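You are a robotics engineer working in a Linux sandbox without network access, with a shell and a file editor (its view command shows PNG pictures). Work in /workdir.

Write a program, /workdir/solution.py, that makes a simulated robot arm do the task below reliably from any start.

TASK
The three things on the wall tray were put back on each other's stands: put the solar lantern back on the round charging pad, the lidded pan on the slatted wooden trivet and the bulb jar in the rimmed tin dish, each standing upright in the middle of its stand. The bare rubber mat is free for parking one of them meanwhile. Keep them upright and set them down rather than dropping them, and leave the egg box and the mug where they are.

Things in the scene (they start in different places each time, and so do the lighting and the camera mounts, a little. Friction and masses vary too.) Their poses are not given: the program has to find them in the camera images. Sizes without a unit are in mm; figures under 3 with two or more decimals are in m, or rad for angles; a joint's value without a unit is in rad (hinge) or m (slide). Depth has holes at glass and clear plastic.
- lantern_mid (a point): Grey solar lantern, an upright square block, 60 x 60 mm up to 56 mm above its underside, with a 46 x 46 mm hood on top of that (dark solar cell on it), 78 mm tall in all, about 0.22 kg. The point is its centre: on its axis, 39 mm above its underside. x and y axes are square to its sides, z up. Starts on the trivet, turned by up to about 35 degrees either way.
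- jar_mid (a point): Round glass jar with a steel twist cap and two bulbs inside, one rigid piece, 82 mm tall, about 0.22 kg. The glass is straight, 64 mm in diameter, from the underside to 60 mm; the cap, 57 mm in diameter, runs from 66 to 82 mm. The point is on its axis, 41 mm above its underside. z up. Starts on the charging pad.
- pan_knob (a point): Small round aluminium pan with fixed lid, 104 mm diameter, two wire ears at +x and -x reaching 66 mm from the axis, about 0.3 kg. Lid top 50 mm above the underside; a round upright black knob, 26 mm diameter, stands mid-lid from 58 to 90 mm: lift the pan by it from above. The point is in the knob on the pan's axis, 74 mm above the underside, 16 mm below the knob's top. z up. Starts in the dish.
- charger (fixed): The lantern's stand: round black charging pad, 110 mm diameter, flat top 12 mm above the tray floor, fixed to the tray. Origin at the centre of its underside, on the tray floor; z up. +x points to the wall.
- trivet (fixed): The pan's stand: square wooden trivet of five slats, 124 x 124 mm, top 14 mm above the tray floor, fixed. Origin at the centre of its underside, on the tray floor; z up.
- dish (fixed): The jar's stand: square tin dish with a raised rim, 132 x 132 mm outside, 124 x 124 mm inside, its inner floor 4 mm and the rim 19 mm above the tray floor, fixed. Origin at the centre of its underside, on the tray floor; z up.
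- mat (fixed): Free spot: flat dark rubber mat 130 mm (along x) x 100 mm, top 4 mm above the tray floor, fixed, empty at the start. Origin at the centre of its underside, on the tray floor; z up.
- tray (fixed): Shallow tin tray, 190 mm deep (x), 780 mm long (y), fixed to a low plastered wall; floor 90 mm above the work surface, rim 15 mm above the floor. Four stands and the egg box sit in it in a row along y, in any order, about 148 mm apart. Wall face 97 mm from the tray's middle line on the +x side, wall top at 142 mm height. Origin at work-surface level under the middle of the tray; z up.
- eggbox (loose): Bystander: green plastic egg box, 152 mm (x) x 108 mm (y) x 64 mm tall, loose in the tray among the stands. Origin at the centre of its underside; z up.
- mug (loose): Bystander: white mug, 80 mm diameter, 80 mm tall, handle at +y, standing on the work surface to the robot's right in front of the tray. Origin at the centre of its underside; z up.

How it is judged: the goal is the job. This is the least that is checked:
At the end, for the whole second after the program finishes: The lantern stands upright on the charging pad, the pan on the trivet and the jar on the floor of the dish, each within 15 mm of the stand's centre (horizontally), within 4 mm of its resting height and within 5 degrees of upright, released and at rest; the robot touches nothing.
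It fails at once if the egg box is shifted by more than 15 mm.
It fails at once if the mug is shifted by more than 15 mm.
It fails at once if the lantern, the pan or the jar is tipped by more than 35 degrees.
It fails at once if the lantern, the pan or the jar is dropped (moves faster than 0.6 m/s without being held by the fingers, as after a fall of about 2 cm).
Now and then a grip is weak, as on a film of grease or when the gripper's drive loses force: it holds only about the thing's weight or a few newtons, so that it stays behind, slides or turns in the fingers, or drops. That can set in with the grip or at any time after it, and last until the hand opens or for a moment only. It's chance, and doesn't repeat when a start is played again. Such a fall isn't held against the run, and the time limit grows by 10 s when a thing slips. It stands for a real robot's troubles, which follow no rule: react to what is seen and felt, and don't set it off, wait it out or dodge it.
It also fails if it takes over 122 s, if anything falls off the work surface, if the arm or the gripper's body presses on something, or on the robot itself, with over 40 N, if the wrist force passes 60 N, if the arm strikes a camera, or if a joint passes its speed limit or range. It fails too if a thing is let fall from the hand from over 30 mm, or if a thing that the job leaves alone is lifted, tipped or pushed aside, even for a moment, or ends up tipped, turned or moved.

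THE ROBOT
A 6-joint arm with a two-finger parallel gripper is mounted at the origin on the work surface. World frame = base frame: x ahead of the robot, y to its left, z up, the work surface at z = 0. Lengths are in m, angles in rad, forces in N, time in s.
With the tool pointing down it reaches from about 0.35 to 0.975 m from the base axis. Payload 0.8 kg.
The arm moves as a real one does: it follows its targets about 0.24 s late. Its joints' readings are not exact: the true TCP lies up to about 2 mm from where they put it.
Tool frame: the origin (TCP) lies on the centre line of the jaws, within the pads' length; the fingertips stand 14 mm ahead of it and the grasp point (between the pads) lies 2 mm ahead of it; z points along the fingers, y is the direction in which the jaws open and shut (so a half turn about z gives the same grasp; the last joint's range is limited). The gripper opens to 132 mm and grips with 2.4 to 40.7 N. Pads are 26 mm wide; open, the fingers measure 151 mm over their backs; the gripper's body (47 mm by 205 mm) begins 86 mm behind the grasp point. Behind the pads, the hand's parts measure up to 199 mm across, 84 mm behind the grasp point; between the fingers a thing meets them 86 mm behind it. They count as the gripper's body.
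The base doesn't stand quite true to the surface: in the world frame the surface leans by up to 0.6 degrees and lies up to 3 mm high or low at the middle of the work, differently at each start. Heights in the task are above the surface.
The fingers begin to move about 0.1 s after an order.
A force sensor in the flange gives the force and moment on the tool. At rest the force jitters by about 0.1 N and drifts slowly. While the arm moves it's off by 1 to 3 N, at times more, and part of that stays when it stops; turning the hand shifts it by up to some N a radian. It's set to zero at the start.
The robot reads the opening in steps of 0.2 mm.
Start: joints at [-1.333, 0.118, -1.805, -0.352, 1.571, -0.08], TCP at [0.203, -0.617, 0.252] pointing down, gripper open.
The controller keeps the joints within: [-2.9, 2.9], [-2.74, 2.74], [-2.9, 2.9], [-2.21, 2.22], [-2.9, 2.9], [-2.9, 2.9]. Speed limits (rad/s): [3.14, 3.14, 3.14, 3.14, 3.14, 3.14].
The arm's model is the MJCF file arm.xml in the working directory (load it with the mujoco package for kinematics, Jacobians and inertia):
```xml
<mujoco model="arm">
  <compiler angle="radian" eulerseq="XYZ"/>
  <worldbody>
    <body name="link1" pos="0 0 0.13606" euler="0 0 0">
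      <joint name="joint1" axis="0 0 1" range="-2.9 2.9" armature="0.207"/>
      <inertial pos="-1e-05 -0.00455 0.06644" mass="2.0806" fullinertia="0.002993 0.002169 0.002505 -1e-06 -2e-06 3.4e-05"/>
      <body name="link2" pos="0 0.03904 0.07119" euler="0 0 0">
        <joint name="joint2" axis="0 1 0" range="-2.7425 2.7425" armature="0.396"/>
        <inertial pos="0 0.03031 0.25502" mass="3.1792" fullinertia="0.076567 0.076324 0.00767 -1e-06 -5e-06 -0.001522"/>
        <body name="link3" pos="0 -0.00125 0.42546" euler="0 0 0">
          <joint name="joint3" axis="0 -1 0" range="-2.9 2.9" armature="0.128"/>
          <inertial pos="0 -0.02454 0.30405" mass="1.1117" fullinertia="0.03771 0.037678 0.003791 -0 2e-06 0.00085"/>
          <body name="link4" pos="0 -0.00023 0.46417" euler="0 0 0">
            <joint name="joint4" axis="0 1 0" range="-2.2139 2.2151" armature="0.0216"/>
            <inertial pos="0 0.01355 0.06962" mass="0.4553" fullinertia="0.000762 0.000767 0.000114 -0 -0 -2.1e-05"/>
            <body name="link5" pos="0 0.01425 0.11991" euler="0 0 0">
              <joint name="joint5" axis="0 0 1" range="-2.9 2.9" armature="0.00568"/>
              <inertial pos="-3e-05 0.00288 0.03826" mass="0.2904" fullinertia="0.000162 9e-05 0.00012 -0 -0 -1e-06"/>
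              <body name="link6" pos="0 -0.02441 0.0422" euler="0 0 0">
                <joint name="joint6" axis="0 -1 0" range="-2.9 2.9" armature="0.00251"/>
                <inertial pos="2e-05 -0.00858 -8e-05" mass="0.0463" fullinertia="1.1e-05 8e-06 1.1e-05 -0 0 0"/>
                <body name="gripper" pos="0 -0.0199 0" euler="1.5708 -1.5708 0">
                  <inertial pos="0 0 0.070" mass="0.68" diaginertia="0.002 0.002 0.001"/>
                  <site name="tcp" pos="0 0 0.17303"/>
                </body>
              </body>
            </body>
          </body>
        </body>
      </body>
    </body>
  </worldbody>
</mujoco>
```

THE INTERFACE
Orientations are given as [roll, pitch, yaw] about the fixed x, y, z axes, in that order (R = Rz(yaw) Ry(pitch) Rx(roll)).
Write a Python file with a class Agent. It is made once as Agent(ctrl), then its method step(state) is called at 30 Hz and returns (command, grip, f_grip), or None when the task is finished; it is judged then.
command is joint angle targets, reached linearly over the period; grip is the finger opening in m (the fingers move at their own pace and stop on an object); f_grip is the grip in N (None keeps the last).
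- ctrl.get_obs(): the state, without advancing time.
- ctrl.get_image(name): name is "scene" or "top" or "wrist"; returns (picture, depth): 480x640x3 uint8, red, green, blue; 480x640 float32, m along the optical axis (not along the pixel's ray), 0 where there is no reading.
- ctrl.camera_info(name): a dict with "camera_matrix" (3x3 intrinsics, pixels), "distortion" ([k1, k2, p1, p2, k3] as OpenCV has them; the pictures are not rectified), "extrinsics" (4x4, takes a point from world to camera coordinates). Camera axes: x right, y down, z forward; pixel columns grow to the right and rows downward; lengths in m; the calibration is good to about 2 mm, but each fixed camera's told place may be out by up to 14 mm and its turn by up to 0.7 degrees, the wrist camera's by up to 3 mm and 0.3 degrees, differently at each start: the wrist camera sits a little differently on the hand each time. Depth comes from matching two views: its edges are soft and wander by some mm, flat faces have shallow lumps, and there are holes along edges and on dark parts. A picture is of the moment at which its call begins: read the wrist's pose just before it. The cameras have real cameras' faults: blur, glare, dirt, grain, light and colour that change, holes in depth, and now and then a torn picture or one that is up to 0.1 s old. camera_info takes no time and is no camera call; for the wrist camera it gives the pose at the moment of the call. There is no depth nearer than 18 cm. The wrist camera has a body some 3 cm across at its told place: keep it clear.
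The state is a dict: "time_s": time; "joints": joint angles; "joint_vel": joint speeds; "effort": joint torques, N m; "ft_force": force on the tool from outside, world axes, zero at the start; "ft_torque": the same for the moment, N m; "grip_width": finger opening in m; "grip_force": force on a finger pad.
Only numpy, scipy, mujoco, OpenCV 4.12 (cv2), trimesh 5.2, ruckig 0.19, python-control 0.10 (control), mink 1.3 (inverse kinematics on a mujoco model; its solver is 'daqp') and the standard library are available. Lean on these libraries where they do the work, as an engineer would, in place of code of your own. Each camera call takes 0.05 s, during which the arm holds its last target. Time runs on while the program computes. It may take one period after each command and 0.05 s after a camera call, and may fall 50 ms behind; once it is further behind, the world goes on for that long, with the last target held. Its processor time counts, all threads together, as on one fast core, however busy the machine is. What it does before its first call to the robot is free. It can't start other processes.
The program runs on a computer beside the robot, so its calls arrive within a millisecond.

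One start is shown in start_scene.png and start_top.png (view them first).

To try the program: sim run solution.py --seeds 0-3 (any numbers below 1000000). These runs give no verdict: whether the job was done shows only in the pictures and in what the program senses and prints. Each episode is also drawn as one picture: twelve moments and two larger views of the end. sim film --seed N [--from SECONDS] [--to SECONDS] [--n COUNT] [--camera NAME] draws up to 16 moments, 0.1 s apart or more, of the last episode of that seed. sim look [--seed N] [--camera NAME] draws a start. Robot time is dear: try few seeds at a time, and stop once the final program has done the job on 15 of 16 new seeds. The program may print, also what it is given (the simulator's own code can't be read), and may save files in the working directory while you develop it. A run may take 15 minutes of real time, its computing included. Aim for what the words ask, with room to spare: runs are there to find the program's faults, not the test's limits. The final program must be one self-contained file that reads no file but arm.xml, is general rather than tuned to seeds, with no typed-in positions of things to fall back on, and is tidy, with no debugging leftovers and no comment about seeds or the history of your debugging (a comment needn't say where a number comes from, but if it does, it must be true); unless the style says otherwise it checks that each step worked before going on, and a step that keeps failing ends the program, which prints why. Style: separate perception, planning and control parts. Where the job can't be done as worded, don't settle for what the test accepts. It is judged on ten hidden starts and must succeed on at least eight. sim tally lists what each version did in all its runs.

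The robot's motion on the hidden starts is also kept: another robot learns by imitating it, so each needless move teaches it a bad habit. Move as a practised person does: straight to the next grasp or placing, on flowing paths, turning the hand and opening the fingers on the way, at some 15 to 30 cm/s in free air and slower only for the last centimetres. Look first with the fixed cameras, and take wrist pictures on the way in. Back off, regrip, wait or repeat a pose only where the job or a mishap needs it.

View /workdir/start_scene.png

View /workdir/start_top.png

```bash
cd /workdir; ls -la; cat arm.xml | head -5; sim --help; sim run --help; sim look --help; sim film --help; nproc; python -V
```

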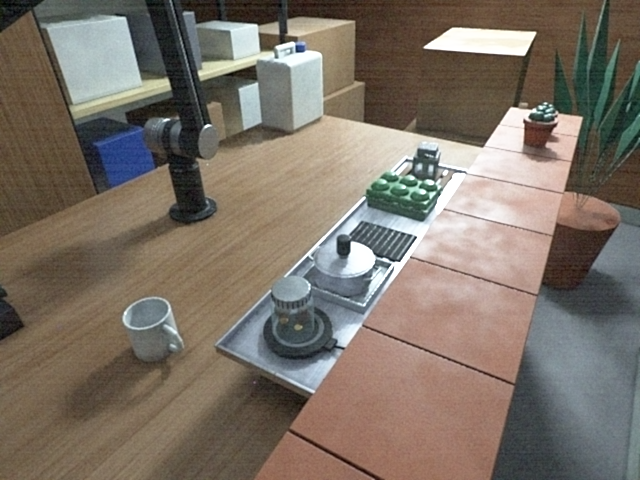

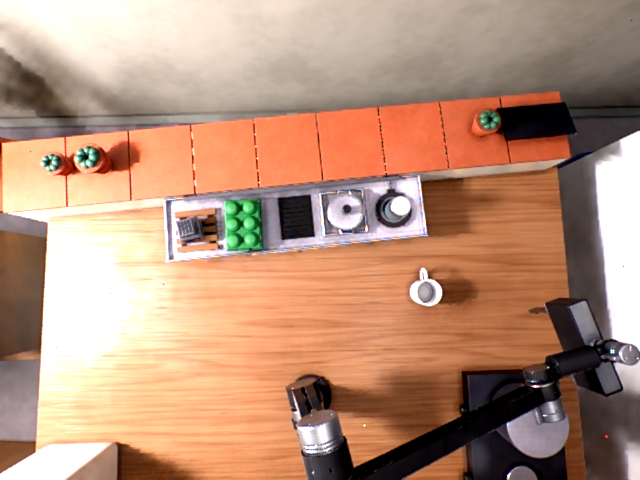

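```text
total 772
drwxr-xr-x  3 agent agent   4096 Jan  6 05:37 .
drwxr-xr-x 23 root  root    4096 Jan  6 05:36 ..
-rw-r--r--  1 agent agent   2073 Jan  1  1970 arm.xml
drwxr-xr-x  2 agent agent   4096 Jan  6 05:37 pics
-rw-r--r--  1 agent agent 445894 Jan  1  1970 start_scene.png
-rw-r--r--  1 agent agent 325909 Jan  1  1970 start_top.png
<mujoco model="arm">
  <compiler angle="radian" eulerseq="XYZ"/>
  <worldbody>
    <body name="link1" pos="0 0 0.13606" euler="0 0 0">
      <joint name="joint1" axis="0 0 1" range="-2.9 2.9" armature="0.207"/>
usage: sim [-h] {run,look,film,tally} ...

positional arguments:
  {run,look,film,tally}

options:
  -h, --help            show this help message and exit
usage: sim run [-h] [--seeds SEEDS] [--film] program

positional arguments:
  program

options:
  -h, --help     show this help message and exit
  --seeds SEEDS
  --film
usage: sim look [-h] [--seed SEED] [--camera CAMERA]

options:
  -h, --help       show this help message and exit
  --seed SEED
  --camera CAMERA
usage: sim film [-h] [--seed SEED] [--from START] [--to STOP] [--n N]
                [--camera CAMERA]

options:
  -h, --help       show this help message and exit
  --seed SEED
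  --from START
  --to STOP
  --n N
  --camera CAMERA
4
Python 3.13.15
```

```bash
cd /workdir; mkdir -p data; cat > grab.py <<'E'
import numpy as np, pickle, time, os
class Agent:
    def __init__(s, ctrl): s.c=ctrl
    def step(s, st):
        d={'st':st}
        for n in ('top','scene','wrist'):
            d[n]=(s.c.camera_info(n),)+tuple(s.c.get_image(n))
        d['top2']=(s.c.camera_info('top'),)+tuple(s.c.get_image('top'))
        f='data/start_%d.pkl'%(time.time()*1000)
        pickle.dump(d,open(f,'wb')); print(f, os.getcwd())
        return None
E
sim run grab.py --seeds 0-7; ls data pics; sim tally
```

```text
seed 0: ran (1.5 s)
  peaks (forces smoothed over 0.04 s; joint_speed as a share of its limit): {'wrist_N': 0.6, 'joint_speed': 0.01}
  printed:
    data/start_1799214455218.pkl /workdir
seed 1: ran (1.5 s)
  peaks (forces smoothed over 0.04 s; joint_speed as a share of its limit): {'wrist_N': 2.8, 'joint_speed': 0.04}
  printed:
    data/start_1799214455959.pkl /workdir
seed 2: ran (1.5 s)
  peaks (forces smoothed over 0.04 s; joint_speed as a share of its limit): {'wrist_N': 0.04, 'joint_speed': 0.0}
  printed:
    data/start_1799214454699.pkl /workdir
seed 3: ran (1.5 s)
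  peaks (forces smoothed over 0.04 s; joint_speed as a share of its limit): {'wrist_N': 0.02, 'joint_speed': 0.0}
  printed:
    data/start_1799214454609.pkl /workdir
seed 4: ran (1.5 s)
  peaks (forces smoothed over 0.04 s; joint_speed as a share of its limit): {'wrist_N': 2.81, 'joint_speed': 0.04}
  printed:
    data/start_1799214461830.pkl /workdir
seed 5: ran (1.5 s)
  peaks (forces smoothed over 0.04 s; joint_speed as a share of its limit): {'wrist_N': 1.21, 'joint_speed': 0.01}
  printed:
    data/start_1799214462693.pkl /workdir
seed 6: ran (1.5 s)
  peaks (forces smoothed over 0.04 s; joint_speed as a share of its limit): {'wrist_N': 1.2, 'joint_speed': 0.01}
  printed:
    data/start_1799214462694.pkl /workdir
seed 7: ran (1.5 s)
  peaks (forces smoothed over 0.04 s; joint_speed as a share of its limit): {'wrist_N': 0.05, 'joint_speed': 0.0}
  printed:
    data/start_1799214463409.pkl /workdir
8 run
data:
start_1799214454609.pkl
start_1799214454699.pkl
start_1799214455218.pkl
start_1799214455959.pkl
start_1799214461830.pkl
start_1799214462693.pkl
start_1799214462694.pkl
start_1799214463409.pkl

pics:
version 1, grab.py: 8 runs, on seeds 0-7; peak wrist force 3 N, highest fall 0 mm, largest shift of a thing to be left alone 0 mm
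The program as it stands hasn't run.
```

```bash
cd /workdir/data; i=0; for f in 5218 5959 4699 4609 1830 2693 2694 3409; do mv start_*$f.pkl s$i.pkl; i=$((i+1)); done; ls; cd ..; cat > v.py <<'E'
import pickle,numpy as np,cv2
np.set_printoptions(precision=4,suppress=True,linewidth=150)
T=[];S=[]
for i in range(8):
    d=pickle.load(open(f'data/s{i}.pkl','rb'))
    if i<2:
        print(d['st'])
        for n in ('top','scene','wrist'):
            c=d[n][0]; print(n,np.array(c['camera_matrix']),c['distortion'],np.linalg.inv(c['extrinsics']),sep='\n')
    T.append(d['top'][1]);S.append(d['scene'][1])
cv2.imwrite('pics/tops.png',np.vstack([np.hstack(T[i:i+3] if i<6 else T[6:]+[d['wrist'][1]]) for i in (0,3,6)])[...,::-1])
cv2.imwrite('pics/scenes.png',np.vstack([np.hstack(S[i:i+3] if i<6 else S[6:]+[d['wrist'][1]]) for i in (0,3,6)])[...,::-1])
E
python v.py
```

View /workdir/pics/tops.png

View /workdir/pics/scenes.png

```text
s0.pkl
s1.pkl
s2.pkl
s3.pkl
s4.pkl
s5.pkl
s6.pkl
s7.pkl
{'time_s': 0.0, 'joints': array([-1.3314,  0.1256, -1.8056, -0.337 ,  1.5669, -0.0799]), 'joint_vel': array([ 0.0011, -0.0106,  0.0266, -0.0403,  0.0015, -0.0021]), 'effort': array([ -0.0097, -12.0323,  14.2073,  -1.7831,  -0.0045,   0.0094]), 'ft_force': array([0., 0., 0.]), 'ft_torque': array([-0.0001, -0.0012,  0.0007]), 'grip_force': 0.0, 'grip_width': 0.13231400000000001}
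top
[[390.05   0.   321.43]
 [  0.   389.66 240.47]
 [  0.     0.     1.  ]]
[-0.0533  0.0613  0.0001  0.0002 -0.0203]
[[-0.013  -0.9962  0.0858  0.3671]
 [-0.9999  0.0133  0.003  -0.0526]
 [-0.0041 -0.0858 -0.9963  1.2617]
 [ 0.      0.      0.      1.    ]]
scene
[[436.0267   0.     319.5   ]
 [  0.     436.0267 239.5   ]
 [  0.       0.       1.    ]]
[-0.05  0.06  0.    0.    0.  ]
[[ 0.8226  0.3158 -0.4729  0.8601]
 [ 0.5686 -0.4507  0.6881 -0.6354]
 [ 0.0042 -0.8349 -0.5503  0.6035]
 [ 0.      0.      0.      1.    ]]
wrist
[[488.1333   0.     319.86  ]
 [  0.     488.1333 243.6933]
 [  0.       0.       1.    ]]
[0. 0. 0. 0. 0.]
[[-0.9492 -0.303  -0.0846  0.2071]
 [-0.3146  0.9156  0.2504 -0.6902]
 [ 0.0016  0.2643 -0.9644  0.3967]
 [ 0.      0.      0.      1.    ]]
{'time_s': 0.0, 'joints': array([-1.3382,  0.1251, -1.8163, -0.339 ,  1.565 , -0.0801]), 'joint_vel': array([ 0.0008, -0.0262,  0.0909, -0.1003, -0.0227,  0.0019]), 'effort': array([  0.1345, -12.0322,  10.4739,  -1.7726,   0.0271,   0.0218]), 'ft_force': array([0., 0., 0.]), 'ft_torque': array([0.0139, 0.0092, 0.0052]), 'grip_force': 0.0, 'grip_width': 0.13231400000000001}
top
[[390.05   0.   321.43]
 [  0.   389.66 240.47]
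 [  0.     0.     1.  ]]
[-0.0533  0.0613  0.0001  0.0002 -0.0203]
[[-0.0199 -0.9959  0.0881  0.35  ]
 [-0.9998  0.0205  0.0054 -0.0313]
 [-0.0072 -0.088  -0.9961  1.2746]
 [ 0.      0.      0.      1.    ]]
scene
[[436.0267   0.     319.5   ]
 [  0.     436.0267 239.5   ]
 [  0.       0.       1.    ]]
[-0.05  0.06  0.    0.    0.  ]
[[ 0.8287  0.2892 -0.4792  0.8709]
 [ 0.5596 -0.4228  0.7128 -0.6508]
 [ 0.0035 -0.8588 -0.5122  0.555 ]
 [ 0.      0.      0.      1.    ]]
wrist
[[488.1333   0.     319.86  ]
 [  0.     488.1333 243.6933]
 [  0.       0.       1.    ]]
[0. 0. 0. 0. 0.]
[[-0.9512 -0.2958 -0.0877  0.2017]
 [-0.3086  0.9133  0.2658 -0.6883]
 [ 0.0015  0.2799 -0.96    0.3867]
 [ 0.      0.      0.      1.    ]]
```

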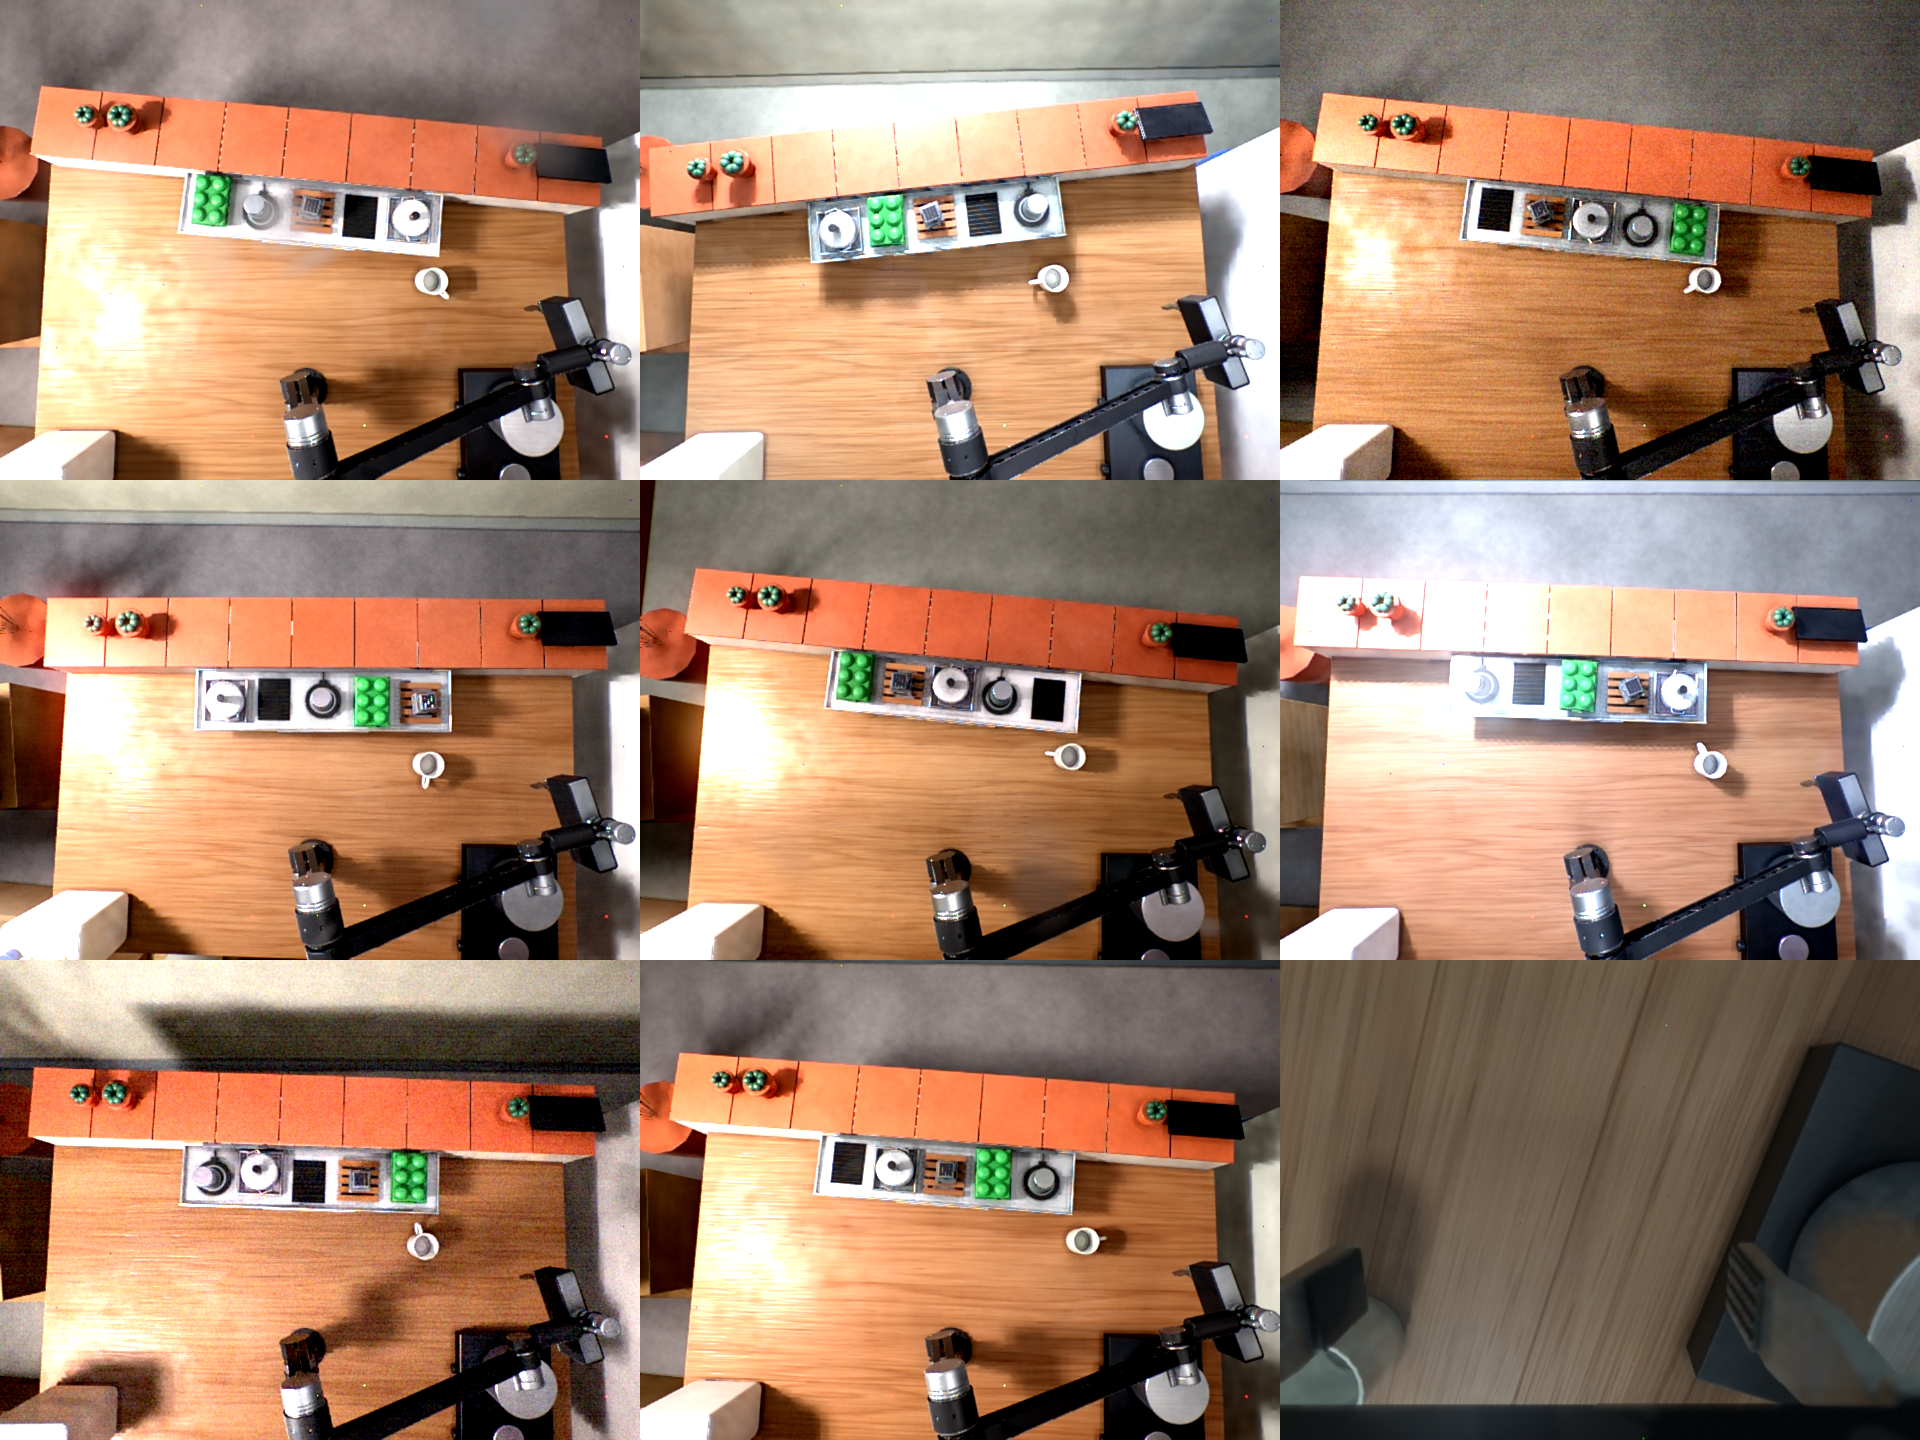

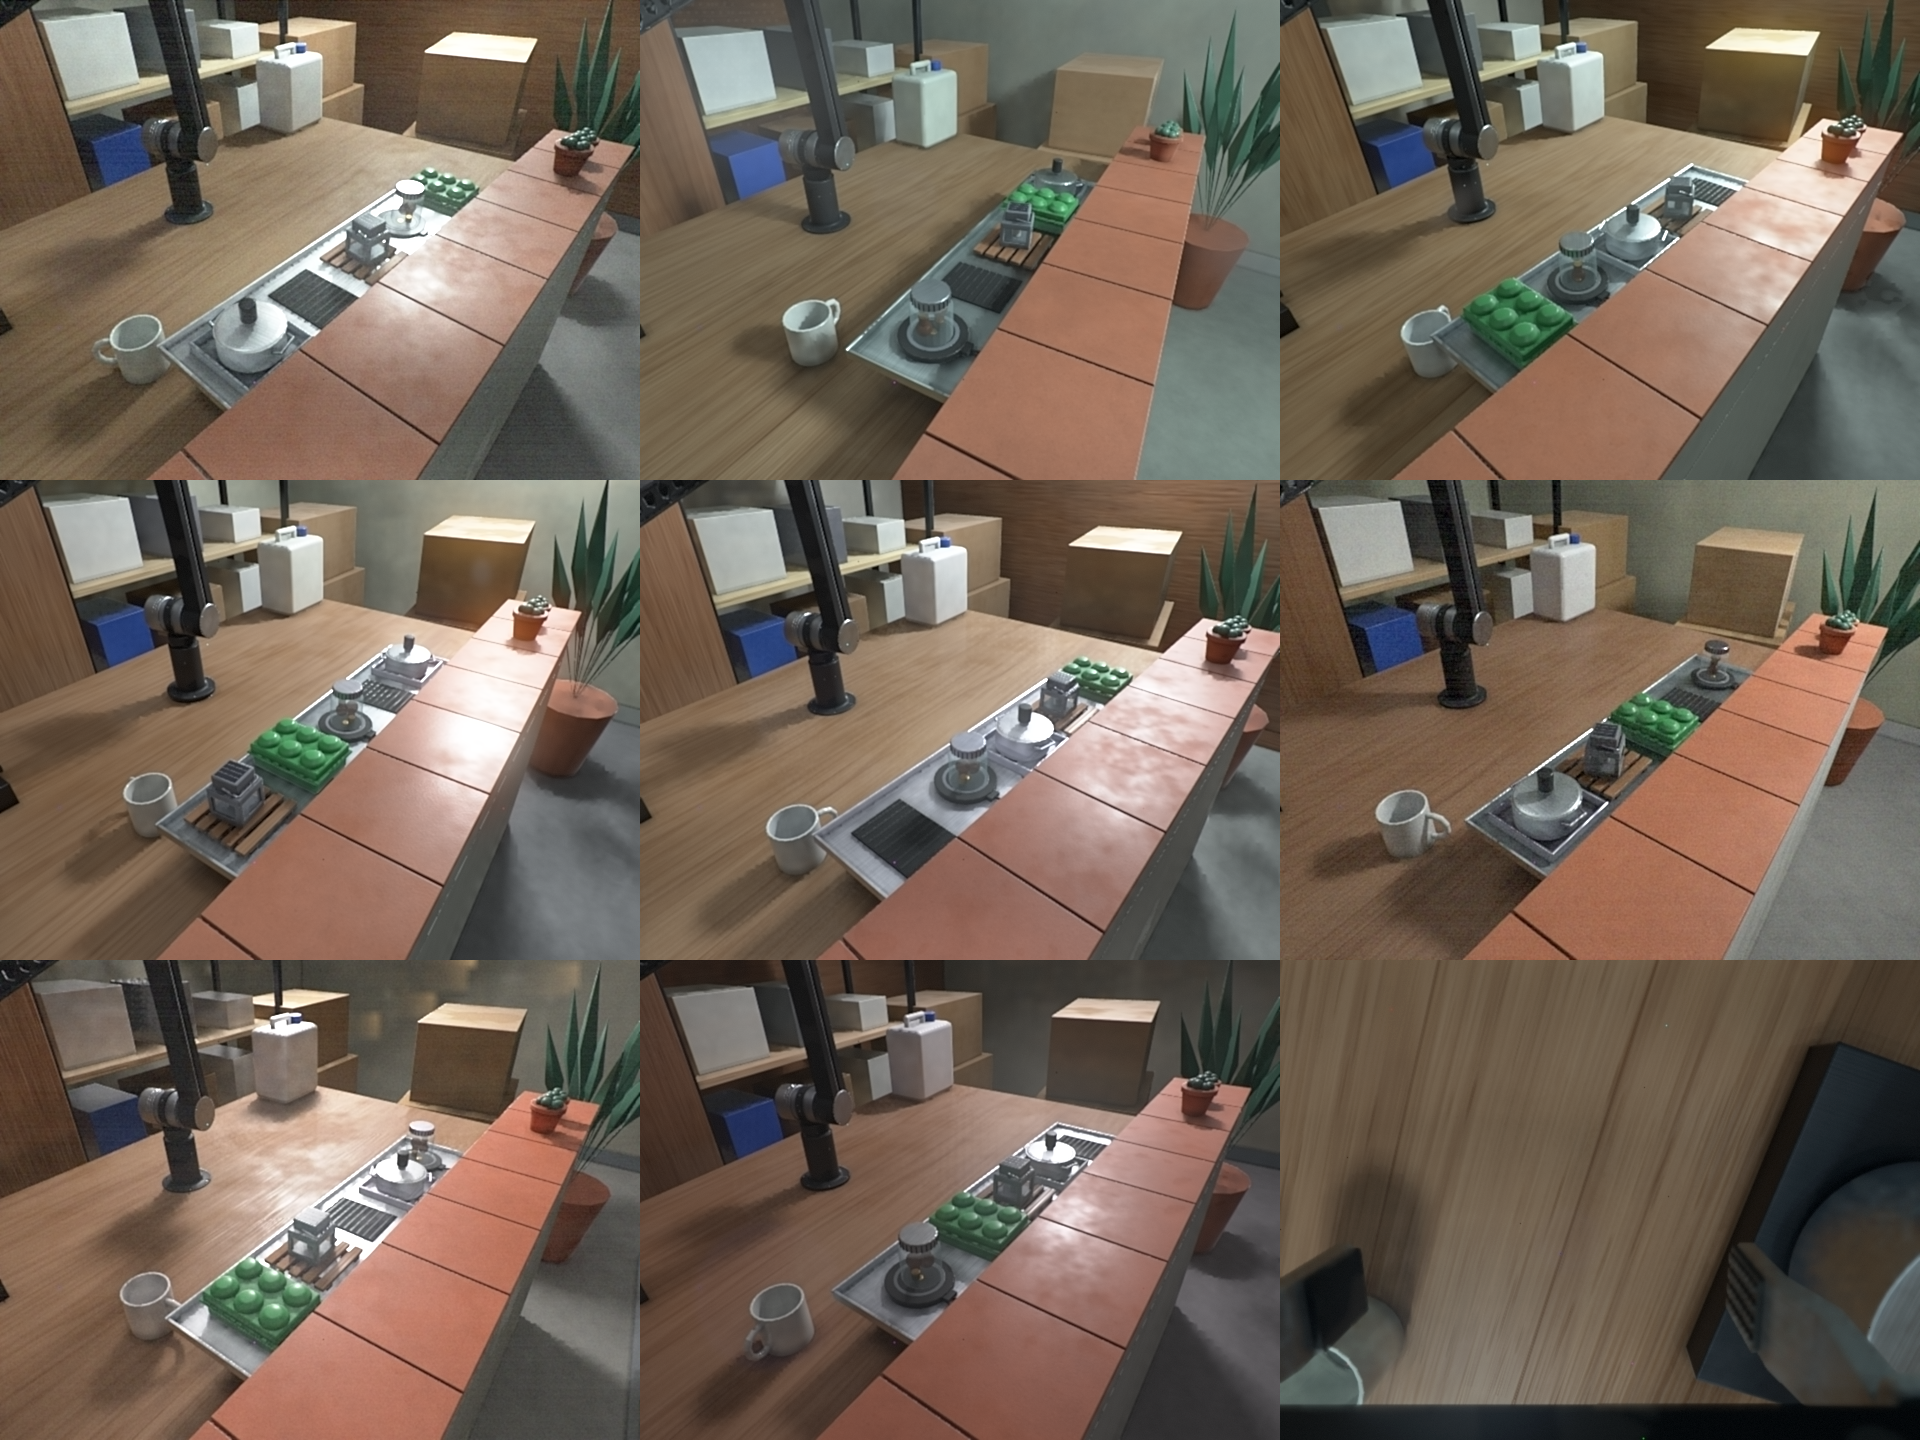

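```bash
cd /workdir; cat > v.py <<'E'
import pickle,numpy as np,cv2,mujoco
np.set_printoptions(precision=4,suppress=True,linewidth=150)
def cloud(c,dep):
    K=np.array(c['camera_matrix']);u,v=np.meshgrid(np.arange(640.),np.arange(480.))
    r=cv2.undistortPoints(np.stack([u,v],-1).reshape(-1,1,2),K,np.array(c['distortion'])).reshape(480,640,2)
    P=np.dstack([r*dep[...,None],dep]);T=np.linalg.inv(c['extrinsics'])
    return P@T[:3,:3].T+T[:3,3]
rows=[]
for i in range(8):
    d=pickle.load(open(f'data/s{i}.pkl','rb'))
    c,im,dep=d['top'];P=cloud(c,dep)
    h=cv2.applyColorMap(np.clip((P[...,2]-0.06)/0.15*255,0,255).astype('u1'),cv2.COLORMAP_TURBO);h[dep==0]=0
    rows.append(cv2.resize(np.hstack([h[160:275,155:470],im[160:275,155:470,::-1]]),None,fx=2.5,fy=2.2,interpolation=0))
cv2.imwrite('pics/h.png',np.vstack(rows))
m=mujoco.MjModel.from_xml_path('arm.xml');D=mujoco.MjData(m)
for i in range(4):
    d=pickle.load(open(f'data/s{i}.pkl','rb'))
    D.qpos[:]=d['st']['joints'];mujoco.mj_kinematics(m,D)
    T=np.eye(4);T[:3,:3]=D.site_xmat[0].reshape(3,3);T[:3,3]=D.site_xpos[0]
    if i==0:print(T)
    print(np.linalg.inv(T)@np.linalg.inv(d['wrist'][0]['extrinsics']))
E
python v.py
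```

View /workdir/pics/h.png

```text
[[ 0.3138 -0.9494 -0.0093  0.2023]
 [-0.9492 -0.314   0.0219 -0.6141]
 [-0.0237  0.002  -0.9997  0.2446]
 [ 0.      0.      0.      1.    ]]
[[ 0.0006 -0.9704 -0.2414  0.07  ]
 [ 1.      0.0007 -0.0002  0.0197]
 [ 0.0004 -0.2414  0.9704 -0.1538]
 [ 0.      0.      0.      1.    ]]
[[ 0.0009 -0.9685 -0.2491  0.0693]
 [ 1.      0.0013 -0.0014  0.0194]
 [ 0.0017 -0.2491  0.9685 -0.15  ]
 [ 0.      0.      0.      1.    ]]
[[ 0.0007 -0.9705 -0.2412  0.0701]
 [ 1.      0.0008 -0.0002  0.0196]
 [ 0.0003 -0.2412  0.9705 -0.154 ]
 [ 0.      0.      0.      1.    ]]
[[ 0.0007 -0.9705 -0.2413  0.0701]
 [ 1.      0.0007 -0.0001  0.0197]
 [ 0.0002 -0.2413  0.9705 -0.154 ]
 [ 0.      0.      0.      1.    ]]
```

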